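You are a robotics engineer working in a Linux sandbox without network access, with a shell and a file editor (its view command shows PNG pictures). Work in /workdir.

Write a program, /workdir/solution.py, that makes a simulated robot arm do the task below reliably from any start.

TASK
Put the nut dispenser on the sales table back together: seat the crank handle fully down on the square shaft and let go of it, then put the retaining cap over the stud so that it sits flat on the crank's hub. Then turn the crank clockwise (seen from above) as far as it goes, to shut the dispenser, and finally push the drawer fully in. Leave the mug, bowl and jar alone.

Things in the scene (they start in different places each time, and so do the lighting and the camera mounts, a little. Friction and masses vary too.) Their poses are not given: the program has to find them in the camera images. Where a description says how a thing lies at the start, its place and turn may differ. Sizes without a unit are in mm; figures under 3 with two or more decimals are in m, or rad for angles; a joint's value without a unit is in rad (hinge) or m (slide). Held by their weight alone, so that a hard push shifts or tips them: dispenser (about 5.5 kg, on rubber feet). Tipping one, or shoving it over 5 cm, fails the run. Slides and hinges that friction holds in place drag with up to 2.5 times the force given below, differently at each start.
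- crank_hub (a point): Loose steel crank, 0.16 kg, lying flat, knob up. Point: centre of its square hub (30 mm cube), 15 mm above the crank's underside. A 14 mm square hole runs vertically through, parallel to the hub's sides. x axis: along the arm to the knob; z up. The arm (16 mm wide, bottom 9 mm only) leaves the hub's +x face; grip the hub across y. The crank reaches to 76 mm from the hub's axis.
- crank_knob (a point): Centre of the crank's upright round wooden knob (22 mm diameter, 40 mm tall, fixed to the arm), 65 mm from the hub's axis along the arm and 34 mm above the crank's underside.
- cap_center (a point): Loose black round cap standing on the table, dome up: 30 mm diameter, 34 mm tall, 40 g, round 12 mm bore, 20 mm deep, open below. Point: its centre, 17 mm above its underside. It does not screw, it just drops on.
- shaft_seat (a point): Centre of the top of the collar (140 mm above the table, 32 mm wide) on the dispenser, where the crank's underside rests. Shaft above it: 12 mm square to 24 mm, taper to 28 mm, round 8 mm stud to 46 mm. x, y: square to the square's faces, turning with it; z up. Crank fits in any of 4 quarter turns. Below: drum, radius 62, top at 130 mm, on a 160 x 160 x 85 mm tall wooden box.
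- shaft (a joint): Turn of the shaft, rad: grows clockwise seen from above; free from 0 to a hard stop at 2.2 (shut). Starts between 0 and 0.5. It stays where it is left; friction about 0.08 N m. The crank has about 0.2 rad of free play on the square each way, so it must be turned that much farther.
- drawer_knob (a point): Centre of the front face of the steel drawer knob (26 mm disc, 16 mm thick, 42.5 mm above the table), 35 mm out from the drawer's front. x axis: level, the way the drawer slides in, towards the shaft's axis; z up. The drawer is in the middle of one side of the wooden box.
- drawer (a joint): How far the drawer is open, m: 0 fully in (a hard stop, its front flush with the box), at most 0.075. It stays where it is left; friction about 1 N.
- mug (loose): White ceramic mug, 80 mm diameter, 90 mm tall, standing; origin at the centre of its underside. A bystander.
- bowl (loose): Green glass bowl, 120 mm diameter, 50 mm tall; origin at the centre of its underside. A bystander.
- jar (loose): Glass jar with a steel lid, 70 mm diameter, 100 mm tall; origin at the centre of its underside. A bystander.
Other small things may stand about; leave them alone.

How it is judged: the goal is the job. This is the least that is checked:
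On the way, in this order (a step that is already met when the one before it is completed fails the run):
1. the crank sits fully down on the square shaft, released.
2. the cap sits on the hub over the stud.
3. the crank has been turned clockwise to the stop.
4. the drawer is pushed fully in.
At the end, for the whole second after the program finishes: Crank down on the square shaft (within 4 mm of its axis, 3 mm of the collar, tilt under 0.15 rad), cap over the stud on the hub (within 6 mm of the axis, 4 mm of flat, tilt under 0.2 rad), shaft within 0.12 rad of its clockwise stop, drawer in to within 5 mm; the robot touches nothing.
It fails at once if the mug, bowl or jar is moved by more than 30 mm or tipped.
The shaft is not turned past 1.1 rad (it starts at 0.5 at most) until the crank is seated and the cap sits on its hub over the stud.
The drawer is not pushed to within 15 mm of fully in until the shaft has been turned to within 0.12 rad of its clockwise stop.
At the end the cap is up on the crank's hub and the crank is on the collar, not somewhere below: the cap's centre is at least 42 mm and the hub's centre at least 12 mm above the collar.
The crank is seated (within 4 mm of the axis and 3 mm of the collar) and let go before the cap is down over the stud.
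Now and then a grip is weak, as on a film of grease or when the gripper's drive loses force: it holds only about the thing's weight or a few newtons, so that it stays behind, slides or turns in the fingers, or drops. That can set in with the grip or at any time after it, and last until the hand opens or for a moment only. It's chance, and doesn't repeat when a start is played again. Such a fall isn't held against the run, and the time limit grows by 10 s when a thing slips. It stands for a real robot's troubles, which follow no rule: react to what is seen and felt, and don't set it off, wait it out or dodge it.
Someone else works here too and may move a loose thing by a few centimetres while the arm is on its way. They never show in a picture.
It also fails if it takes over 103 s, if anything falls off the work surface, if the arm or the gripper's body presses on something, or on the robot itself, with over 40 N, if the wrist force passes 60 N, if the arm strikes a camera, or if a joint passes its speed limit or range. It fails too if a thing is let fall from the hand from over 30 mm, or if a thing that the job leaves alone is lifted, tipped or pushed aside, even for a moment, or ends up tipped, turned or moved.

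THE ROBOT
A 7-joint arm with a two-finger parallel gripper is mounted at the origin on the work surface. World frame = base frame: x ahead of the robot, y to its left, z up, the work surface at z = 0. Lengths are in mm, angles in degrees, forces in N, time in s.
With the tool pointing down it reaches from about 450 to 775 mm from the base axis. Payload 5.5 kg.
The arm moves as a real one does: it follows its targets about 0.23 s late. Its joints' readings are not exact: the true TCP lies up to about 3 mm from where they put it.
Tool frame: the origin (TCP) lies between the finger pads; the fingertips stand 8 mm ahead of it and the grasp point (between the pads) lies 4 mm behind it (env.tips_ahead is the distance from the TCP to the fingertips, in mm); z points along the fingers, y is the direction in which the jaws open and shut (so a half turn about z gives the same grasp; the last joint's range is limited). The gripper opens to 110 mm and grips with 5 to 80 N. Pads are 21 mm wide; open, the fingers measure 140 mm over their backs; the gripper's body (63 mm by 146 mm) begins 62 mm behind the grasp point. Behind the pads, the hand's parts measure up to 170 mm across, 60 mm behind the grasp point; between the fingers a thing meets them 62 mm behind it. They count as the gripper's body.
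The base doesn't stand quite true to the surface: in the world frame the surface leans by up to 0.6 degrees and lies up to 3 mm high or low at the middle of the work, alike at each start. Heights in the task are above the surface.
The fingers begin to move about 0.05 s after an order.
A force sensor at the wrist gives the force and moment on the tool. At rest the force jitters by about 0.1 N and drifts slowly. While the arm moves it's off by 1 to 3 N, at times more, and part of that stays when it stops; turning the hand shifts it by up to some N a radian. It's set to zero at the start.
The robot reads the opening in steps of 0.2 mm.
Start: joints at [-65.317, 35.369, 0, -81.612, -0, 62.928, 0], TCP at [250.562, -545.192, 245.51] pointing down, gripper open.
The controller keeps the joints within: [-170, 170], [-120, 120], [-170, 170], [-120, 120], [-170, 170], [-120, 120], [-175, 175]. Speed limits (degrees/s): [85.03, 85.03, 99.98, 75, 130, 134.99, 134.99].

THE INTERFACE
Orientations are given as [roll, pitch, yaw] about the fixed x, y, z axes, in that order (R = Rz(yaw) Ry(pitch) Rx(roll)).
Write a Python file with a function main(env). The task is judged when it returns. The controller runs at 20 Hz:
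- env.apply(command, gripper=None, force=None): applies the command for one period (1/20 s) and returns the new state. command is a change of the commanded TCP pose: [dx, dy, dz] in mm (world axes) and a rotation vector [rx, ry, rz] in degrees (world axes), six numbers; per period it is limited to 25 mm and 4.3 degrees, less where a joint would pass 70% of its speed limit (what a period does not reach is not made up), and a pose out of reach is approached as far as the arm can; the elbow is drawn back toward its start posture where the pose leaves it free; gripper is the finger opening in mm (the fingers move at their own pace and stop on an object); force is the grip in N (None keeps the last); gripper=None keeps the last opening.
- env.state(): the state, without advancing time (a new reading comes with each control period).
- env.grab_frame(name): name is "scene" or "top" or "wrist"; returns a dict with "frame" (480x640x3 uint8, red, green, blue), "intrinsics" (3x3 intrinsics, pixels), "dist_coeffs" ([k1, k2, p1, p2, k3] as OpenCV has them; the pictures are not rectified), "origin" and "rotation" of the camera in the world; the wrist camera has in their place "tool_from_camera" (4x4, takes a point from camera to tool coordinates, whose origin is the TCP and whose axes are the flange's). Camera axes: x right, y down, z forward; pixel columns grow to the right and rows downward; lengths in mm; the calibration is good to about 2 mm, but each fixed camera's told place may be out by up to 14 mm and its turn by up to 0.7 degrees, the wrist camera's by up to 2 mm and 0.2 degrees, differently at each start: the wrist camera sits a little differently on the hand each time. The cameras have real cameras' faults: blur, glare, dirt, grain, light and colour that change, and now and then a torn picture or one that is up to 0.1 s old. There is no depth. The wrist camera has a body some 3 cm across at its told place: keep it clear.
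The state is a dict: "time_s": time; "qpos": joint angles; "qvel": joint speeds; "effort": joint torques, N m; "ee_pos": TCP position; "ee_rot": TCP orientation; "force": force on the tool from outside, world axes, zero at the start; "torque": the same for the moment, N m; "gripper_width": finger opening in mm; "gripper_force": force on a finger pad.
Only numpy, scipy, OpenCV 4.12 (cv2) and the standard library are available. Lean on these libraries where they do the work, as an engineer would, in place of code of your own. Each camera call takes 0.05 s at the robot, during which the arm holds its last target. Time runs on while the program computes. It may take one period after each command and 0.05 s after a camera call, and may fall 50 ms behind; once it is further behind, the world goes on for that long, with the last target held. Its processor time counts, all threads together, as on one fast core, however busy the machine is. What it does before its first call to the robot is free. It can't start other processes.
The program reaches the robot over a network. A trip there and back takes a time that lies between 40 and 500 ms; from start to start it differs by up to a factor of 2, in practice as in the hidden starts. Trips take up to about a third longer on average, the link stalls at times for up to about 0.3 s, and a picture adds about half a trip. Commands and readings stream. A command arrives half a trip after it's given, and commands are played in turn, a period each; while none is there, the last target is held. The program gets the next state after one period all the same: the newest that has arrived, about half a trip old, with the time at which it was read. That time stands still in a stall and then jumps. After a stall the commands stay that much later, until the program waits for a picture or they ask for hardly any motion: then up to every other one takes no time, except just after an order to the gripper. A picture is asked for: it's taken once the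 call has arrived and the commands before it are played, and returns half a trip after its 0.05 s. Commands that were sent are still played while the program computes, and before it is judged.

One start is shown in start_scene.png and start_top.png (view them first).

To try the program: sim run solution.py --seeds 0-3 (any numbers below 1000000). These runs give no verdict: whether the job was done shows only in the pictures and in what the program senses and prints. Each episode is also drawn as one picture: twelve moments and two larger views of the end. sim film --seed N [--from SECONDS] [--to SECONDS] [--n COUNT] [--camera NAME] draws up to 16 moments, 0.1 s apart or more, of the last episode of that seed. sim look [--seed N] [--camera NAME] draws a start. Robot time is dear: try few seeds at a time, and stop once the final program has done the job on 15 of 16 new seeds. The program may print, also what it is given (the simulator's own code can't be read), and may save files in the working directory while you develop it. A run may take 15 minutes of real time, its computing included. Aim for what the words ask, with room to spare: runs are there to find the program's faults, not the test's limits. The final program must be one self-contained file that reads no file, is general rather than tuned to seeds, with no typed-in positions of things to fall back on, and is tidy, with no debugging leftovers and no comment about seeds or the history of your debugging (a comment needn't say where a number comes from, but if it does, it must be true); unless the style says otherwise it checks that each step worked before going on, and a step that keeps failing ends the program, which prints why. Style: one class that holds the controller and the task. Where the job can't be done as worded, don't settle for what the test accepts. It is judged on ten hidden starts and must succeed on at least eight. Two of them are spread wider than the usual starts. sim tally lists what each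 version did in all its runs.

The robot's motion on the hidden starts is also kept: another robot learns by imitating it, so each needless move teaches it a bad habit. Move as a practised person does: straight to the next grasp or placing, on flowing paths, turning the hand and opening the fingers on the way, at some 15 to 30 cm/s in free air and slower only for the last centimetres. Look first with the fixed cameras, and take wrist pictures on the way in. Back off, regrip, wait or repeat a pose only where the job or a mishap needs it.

View /workdir/start_scene.png

View /workdir/start_top.png

```bash
cd /workdir; ls -la; sim --help; nproc; python3 -V; python3 -c "import matplotlib; print('mpl')"
```

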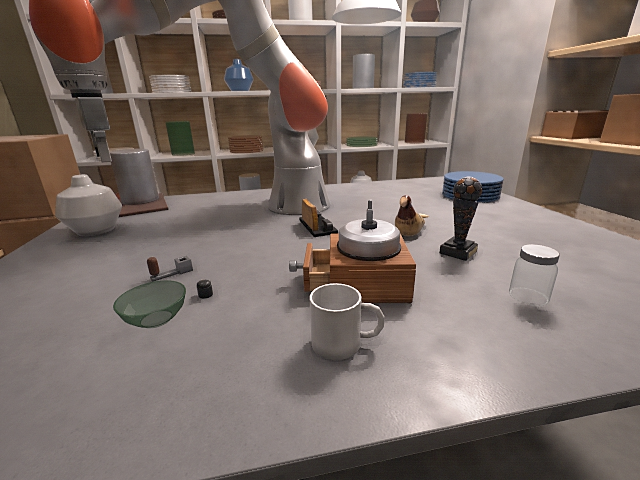

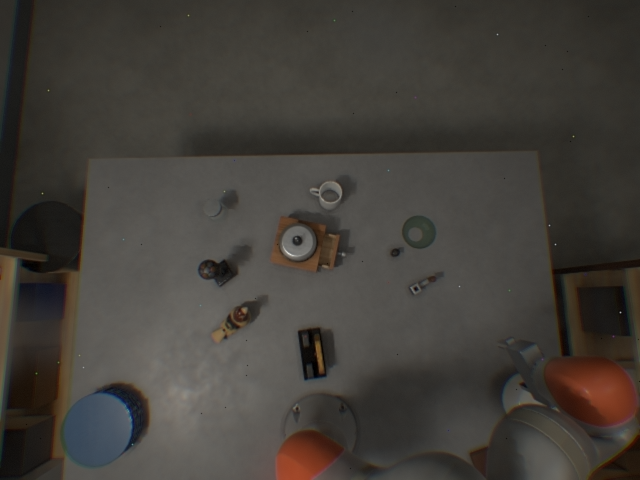

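```text
total 740
drwxr-xr-x  3 agent agent   4096 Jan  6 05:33 .
drwxr-xr-x 23 root  root    4096 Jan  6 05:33 ..
drwxr-xr-x  2 agent agent   4096 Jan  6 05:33 pics
-rw-r--r--  1 agent agent 457780 Jan  1  1970 start_scene.png
-rw-r--r--  1 agent agent 283382 Jan  1  1970 start_top.png
usage: sim [-h] {run,look,film,tally} ...

positional arguments:
  {run,look,film,tally}

options:
  -h, --help            show this help message and exit
4
Python 3.13.15
Traceback (most recent call last):
  File "<string>", line 1, in <module>
    import matplotlib; print('mpl')
    ^^^^^^^^^^^^^^^^^
ModuleNotFoundError: No module named 'matplotlib'
```

```bash
cd /workdir; for c in run look film tally; do sim $c --help; done; ls pics; sim look --seed 1; sim look --seed 1 --camera wrist; ls pics
```

```text
usage: sim run [-h] [--seeds SEEDS] [--film] program

positional arguments:
  program

options:
  -h, --help     show this help message and exit
  --seeds SEEDS
  --film
usage: sim look [-h] [--seed SEED] [--camera CAMERA]

options:
  -h, --help       show this help message and exit
  --seed SEED
  --camera CAMERA
usage: sim film [-h] [--seed SEED] [--from START] [--to STOP] [--n N]
                [--camera CAMERA]

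options:
  -h, --help       show this help message and exit
  --seed SEED
  --from START
  --to STOP
  --n N
  --camera CAMERA
usage: sim tally [-h] [program]

positional arguments:
  program

options:
  -h, --help  show this help message and exit
picture: /workdir/pics/look_1.png
picture: /workdir/pics/look_2.png
look_1.png
look_2.png
```

View /workdir/pics/look_1.png

View /workdir/pics/look_2.png

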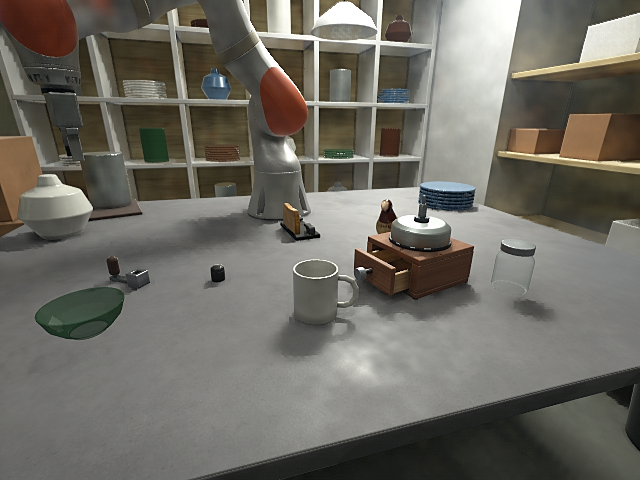

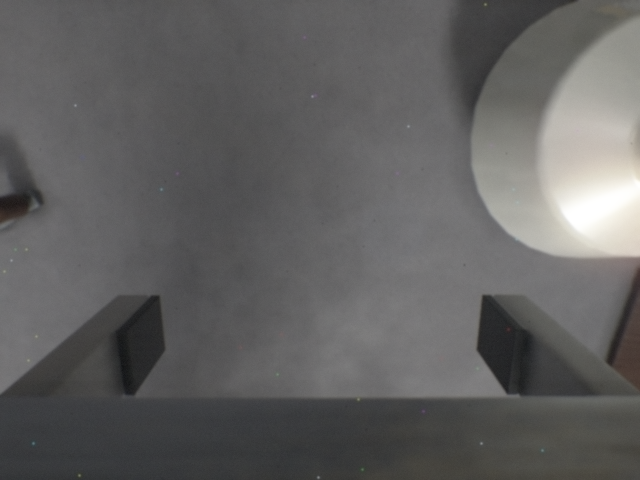

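```bash
cd /workdir; mkdir -p data dev; cat > dev/probe0.py <<'E'
import pickle, numpy as np, time, os
def main(env):
    d={}
    for n in ("top","scene","wrist"):
        d[n]=env.grab_frame(n)
        print(n, env.state()["time_s"])
        print({k:np.round(v,3).tolist() for k,v in d[n].items() if k!="frame"})
    d["state"]=env.state()
    print(d["state"], env.tips_ahead, [a for a in dir(env) if not a.startswith('_')])
    k=len([f for f in os.listdir("/workdir/data") if f.startswith("p0_")])
    pickle.dump(d,open(f"/workdir/data/p0_{k}.pkl","wb"))
E
time sim run dev/probe0.py --seeds 0-1; ls data pics
```

```bash
cd /workdir; mkdir -p looks; time for s in $(seq 0 23); do for c in top scene; do f=$(sim look --seed $s --camera $c | awk '{print $2}'); mv $f looks/${c}_$s.png; done; done; python3 -c "
import cv2,numpy as np
for c,sl in (('top',(slice(130,400),slice(130,510))),('scene',(slice(150,400),slice(0,640)))):
    ims=[cv2.imread(f'looks/{c}_{s}.png')[sl] for s in range(24)]
    n=4 if c=='top' else 3
    cv2.imwrite(f'looks/all_{c}.png',np.vstack([np.hstack(ims[i:i+n]) for i in range(0,24,n)]))
"
```

```text
seed 0: ran (1.9 s)
  peaks (forces smoothed over 0.04 s; joint_speed as a share of its limit): {'wrist_N': 0.03, 'joint_speed': 0.0}
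  printed:
    top 0.1417
    {'intrinsics': [[348.24, 0.0, 324.18], [0.0, 348.24, 243.7], [0.0, 0.0, 1.0]], 'dist_coeffs': [0.0, 0.0, 0.0, 0.0, 0.0], 'origin': [445.592, -24.047, 1236.531], 'rotation': [-171.233, -0.197, -90.746]}
    scene 0.375
    {'intrinsics': [[329.511, 0.0, 319.5], [0.0, 329.511, 239.5], [0.0, 0.0, 1.0]], 'dist_coeffs': [-0.009, 0.012, 0.0, 0.0, 0.0], 'origin': [1221.79, -165.028, 375.445], 'rotation': [-112.946, -0.505, 76.866]}
    wrist 0.55
    {'intrinsics': [[432.4, 0.0, 320.5], [0.0, 432.2, 239.9], [0.0, 0.0, 1.0]], 'dist_coeffs': [-0.028, 0.018, 0.0, 0.0, 0.0], 'tool_from_camera': [[0.001, 0.966, 0.259, -64.889], [-1.0, 0.001, 0.0, 0.724], [-0.0, -0.259, 0.966, -128.806], [0.0, 0.0, 0.0, 1.0]]}
    {'time_s': 0.55, 'qpos': array([-6.53169982e+01,  3.53663495e+01, -8.34968997e-05, -8.16107100e+01,
           -1.70401864e-03,  6.29308714e+01, -9.06418664e-04]), 'qvel': array([-0.04410765, -0.11202068,  0.09838919,  0.00579553,  0.17037546,
           -0.00255467,  0.07003413]), 'effort': array([-2.58213371e-01, -6.01645411e+01, -6.60614302e-01,  2.46432353e+01,
           -6.66737777e-01,  2.61606896e-02, -6.28146784e-03]), 'ee_pos': array([ 250.55740314, -545.19625669,  245.54337653]), 'ee_rot': array([-1.79998432e+02,  9.20690297e-02,  1.14684616e+02]), 'force': array([-0.03640283, -0.07754471, -0.04649535]), 'torque': array([-0.00308453,  0.00508502, -0.00530565]), 'gripper_force': 0.0, 'gripper_width': 110.432} 8.0 ['Unreachable', 'apply', 'grab_frame', 'state', 'tips_ahead']
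seed 1: ran (1.91 s)
  peaks (forces smoothed over 0.04 s; joint_speed as a share of its limit): {'wrist_N': 0.03, 'joint_speed': 0.0}
  printed:
    top 0.15
    {'intrinsics': [[348.24, 0.0, 324.18], [0.0, 348.24, 243.7], [0.0, 0.0, 1.0]], 'dist_coeffs': [0.0, 0.0, 0.0, 0.0, 0.0], 'origin': [418.108, -10.421, 1251.049], 'rotation': [-170.694, 0.4, -91.125]}
    scene 0.35
    {'intrinsics': [[329.511, 0.0, 319.5], [0.0, 329.511, 239.5], [0.0, 0.0, 1.0]], 'dist_coeffs': [-0.009, 0.012, 0.0, 0.0, 0.0], 'origin': [1228.309, -184.211, 329.49], 'rotation': [-110.392, -0.686, 74.568]}
    wrist 0.55
    {'intrinsics': [[432.4, 0.0, 320.5], [0.0, 432.2, 239.9], [0.0, 0.0, 1.0]], 'dist_coeffs': [-0.028, 0.018, 0.0, 0.0, 0.0], 'tool_from_camera': [[0.001, 0.966, 0.259, -64.89], [-1.0, 0.001, 0.0, 0.725], [-0.0, -0.259, 0.966, -128.804], [0.0, 0.0, 0.0, 1.0]]}
    {'time_s': 0.55, 'qpos': array([-6.53178873e+01,  3.53700555e+01,  2.24712271e-03, -8.16132171e+01,
           -5.70682942e-04,  6.29277482e+01,  2.38295681e-03]), 'qvel': array([-0.06384019, -0.05112422, -0.15282638, -0.07907287,  0.0567687 ,
           -0.19249856, -0.10014813]), 'effort': array([-2.62625887e-01, -6.01386218e+01, -6.58128349e-01,  2.46283680e+01,
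           -6.43233318e-01,  2.27655759e-02,  3.90261072e-03]), 'ee_pos': array([ 250.56871472, -545.17742958,  245.48897341]), 'ee_rot': array([1.79999204e+02, 8.89792130e-02, 1.14681820e+02]), 'force': array([-0.00969786,  0.01436924,  0.13909482]), 'torque': array([ 0.00379139,  0.00545266, -0.0068933 ]), 'gripper_force': 0.0, 'gripper_width': 110.432} 8.0 ['Unreachable', 'apply', 'grab_frame', 'state', 'tips_ahead']
2 run
data:
p0_0.pkl
p0_1.pkl

pics:
look_1.png
look_2.png

real	0m8.001s
user	0m0.055s
sys	0m0.012s
```

```text

real	2m11.267s
user	0m2.484s
sys	0m0.806s
```

View /workdir/looks/all_top.png

View /workdir/looks/all_scene.png

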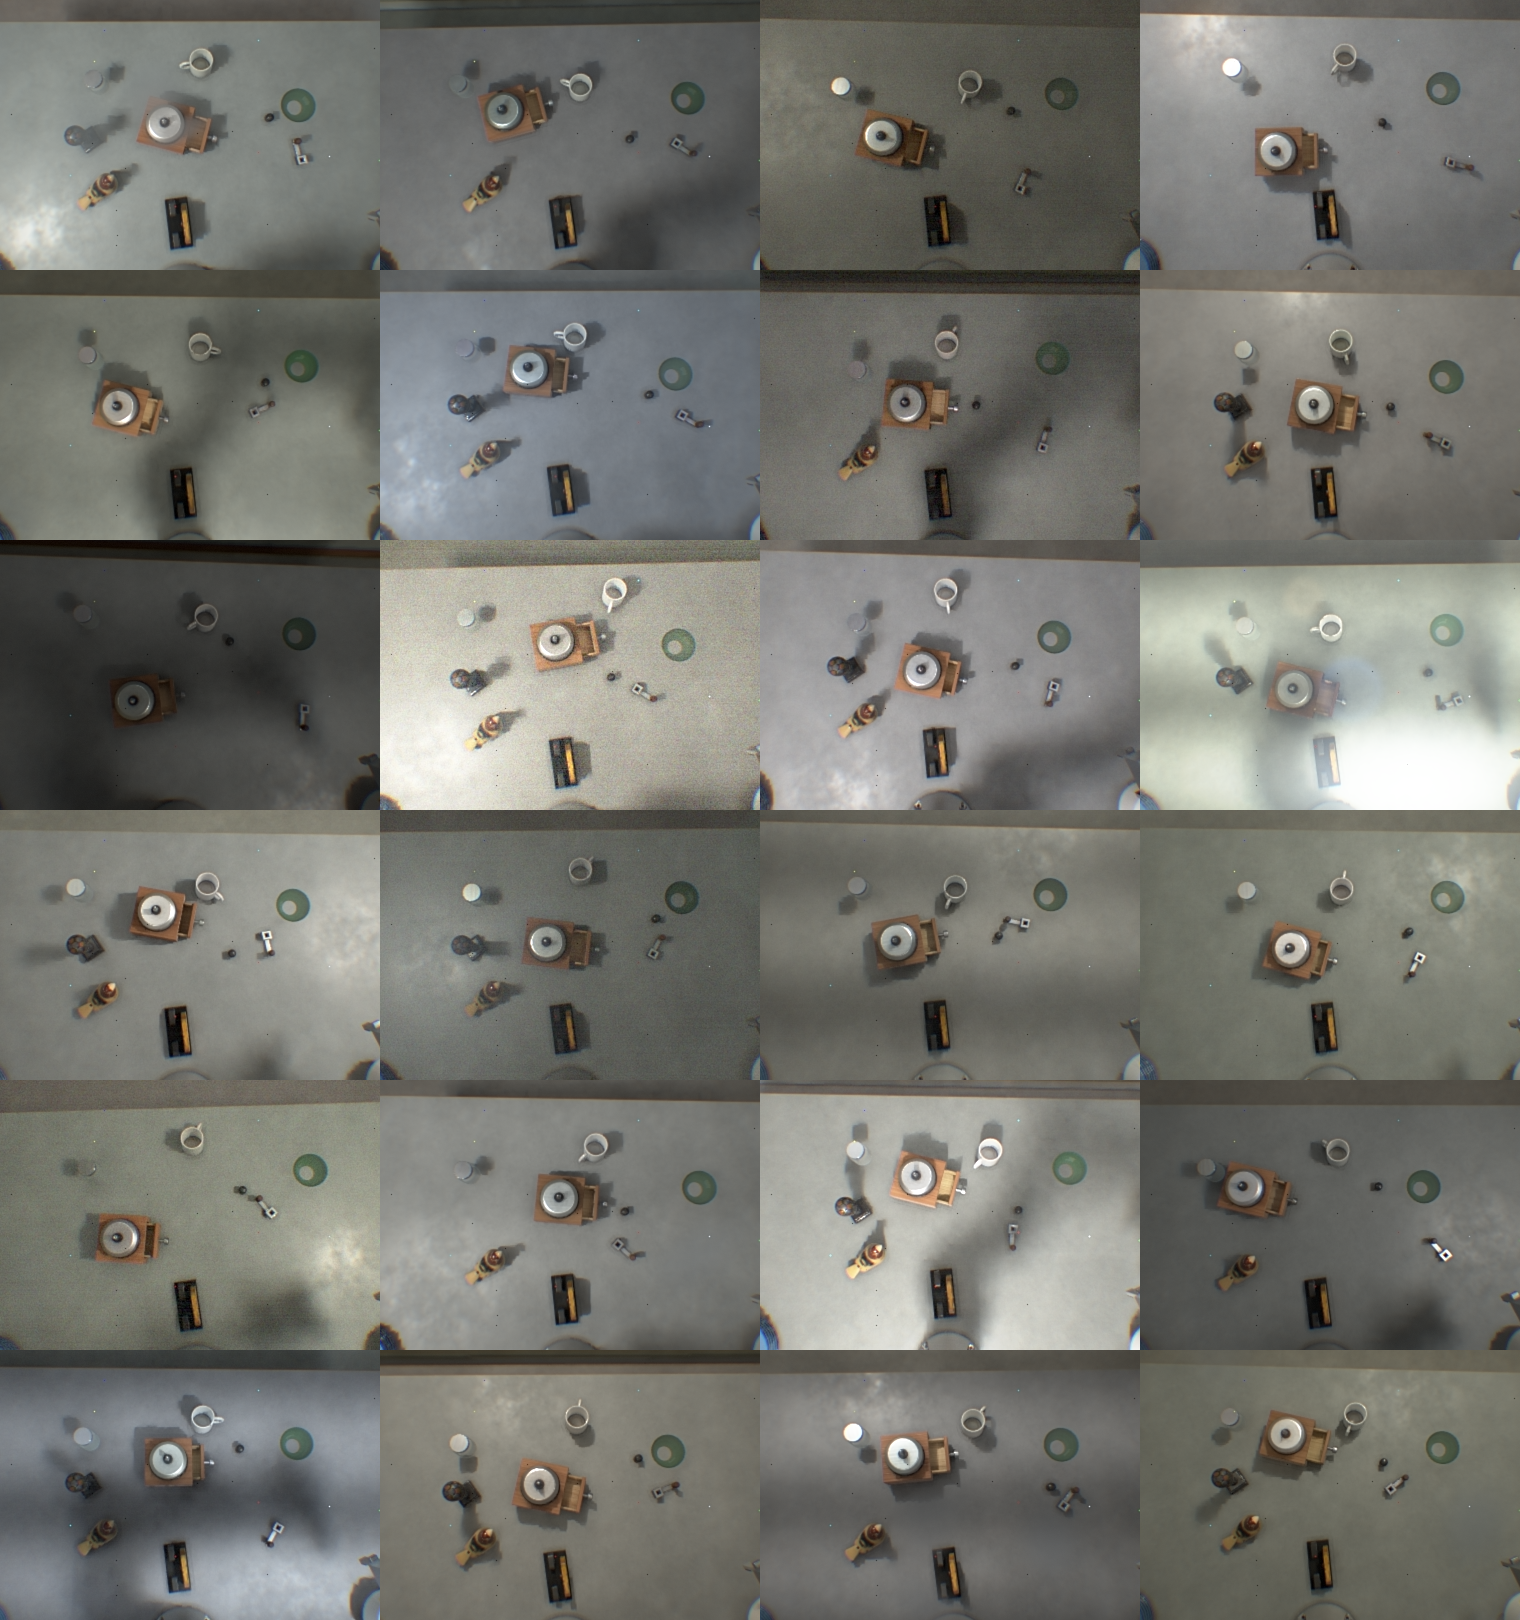

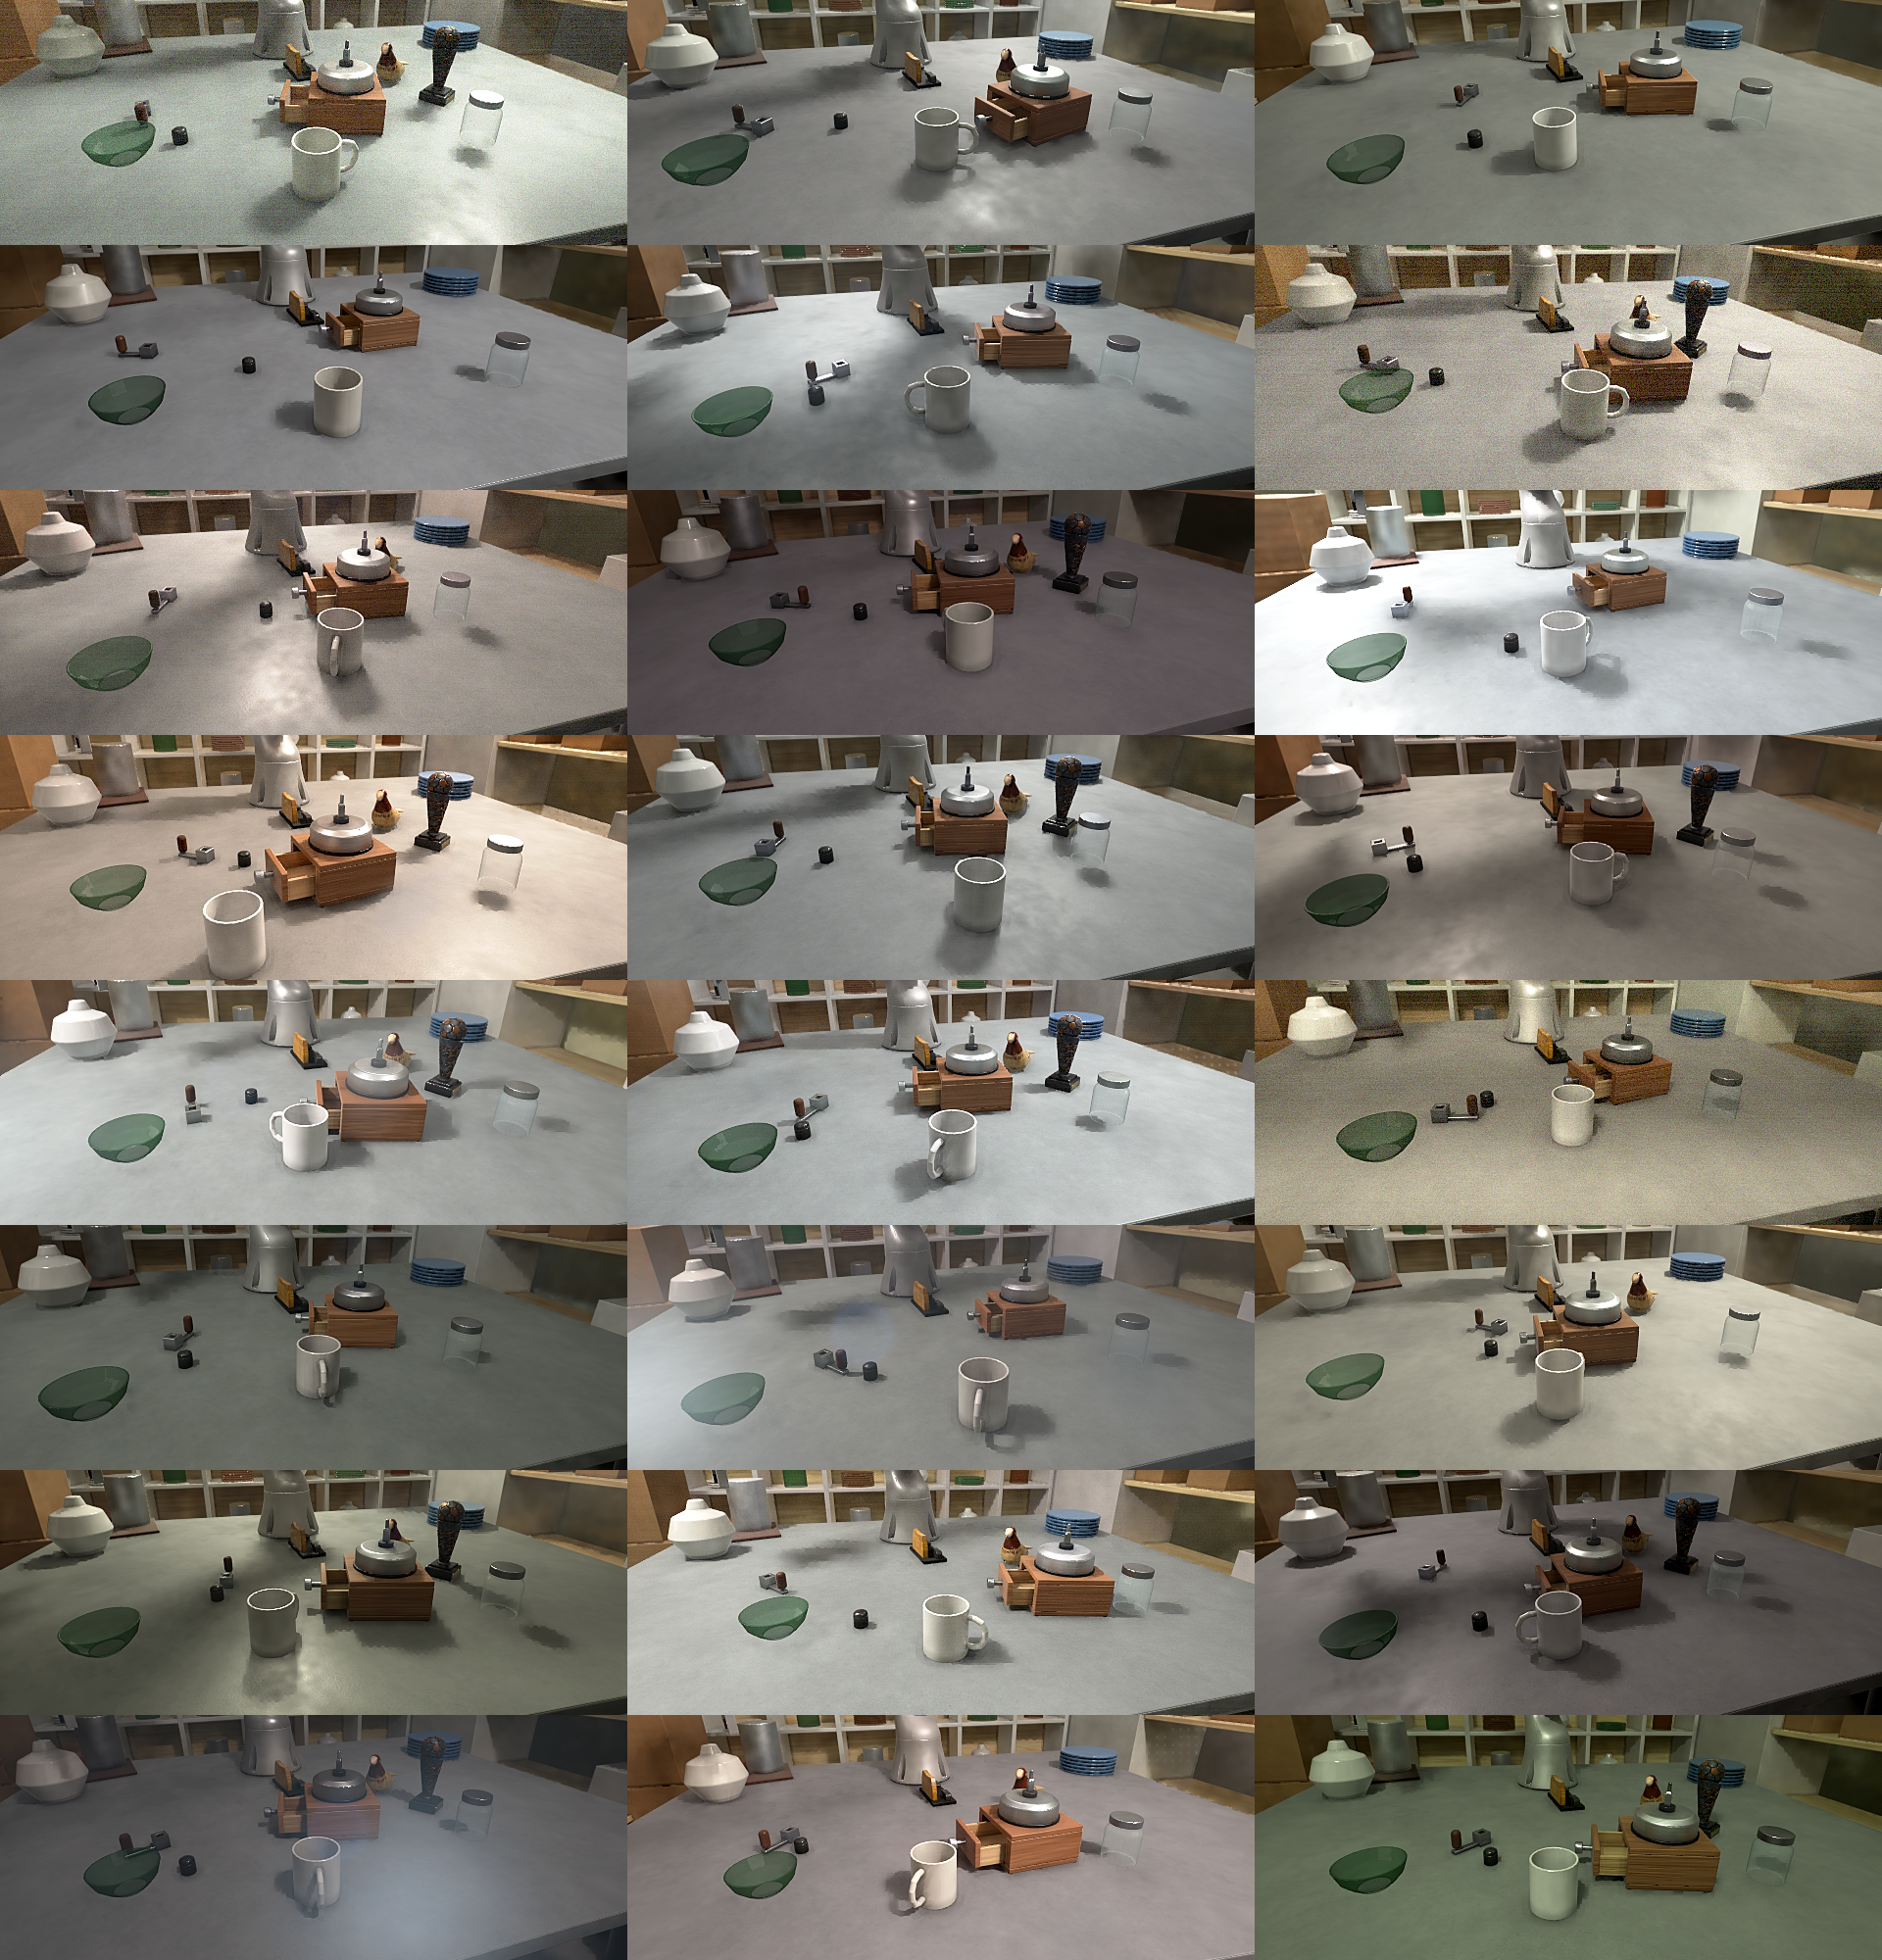

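```bash
cd /workdir; (for s in $(seq 24 99); do f=$(sim look --seed $s --camera top | awk '{print $2}'); mv $f looks/top_$s.png; done) ; python3 -c "
import cv2,numpy as np,pickle
ims=[cv2.resize(cv2.imread(f'looks/top_{s}.png')[170:330,220:480],None,fx=3,fy=3,interpolation=cv2.INTER_CUBIC) for s in (0,1,8,9,11,22)]
cv2.imwrite('pics/z.png',np.vstack([np.hstack(ims[i:i+2]) for i in range(0,6,2)]))
from scipy.spatial.transform import Rotation as R
d=pickle.load(open('data/p0_0.pkl','rb'))['top']
Rm=R.from_euler('xyz',d['rotation'],degrees=True).as_matrix()
def bp(u,v,z):
    r=Rm@np.linalg.solve(d['intrinsics'],[u,v,1]);o=np.array(d['origin']);return o+r*(z-o[2])/r[2]
print(bp(295,252,140),bp(400,247,25),bp(433,289,30),bp(427,271,50),bp(345,269,42))
"
```

View /workdir/pics/z.png

```text
[575.13585115  88.30545822 140.        ] [ 601.64316578 -275.19282846   25.        ] [ 451.14317479 -380.39564539   30.        ] [ 512.43792587 -358.02983968   50.        ] [525.7620706  -76.46566136  42.        ]
```

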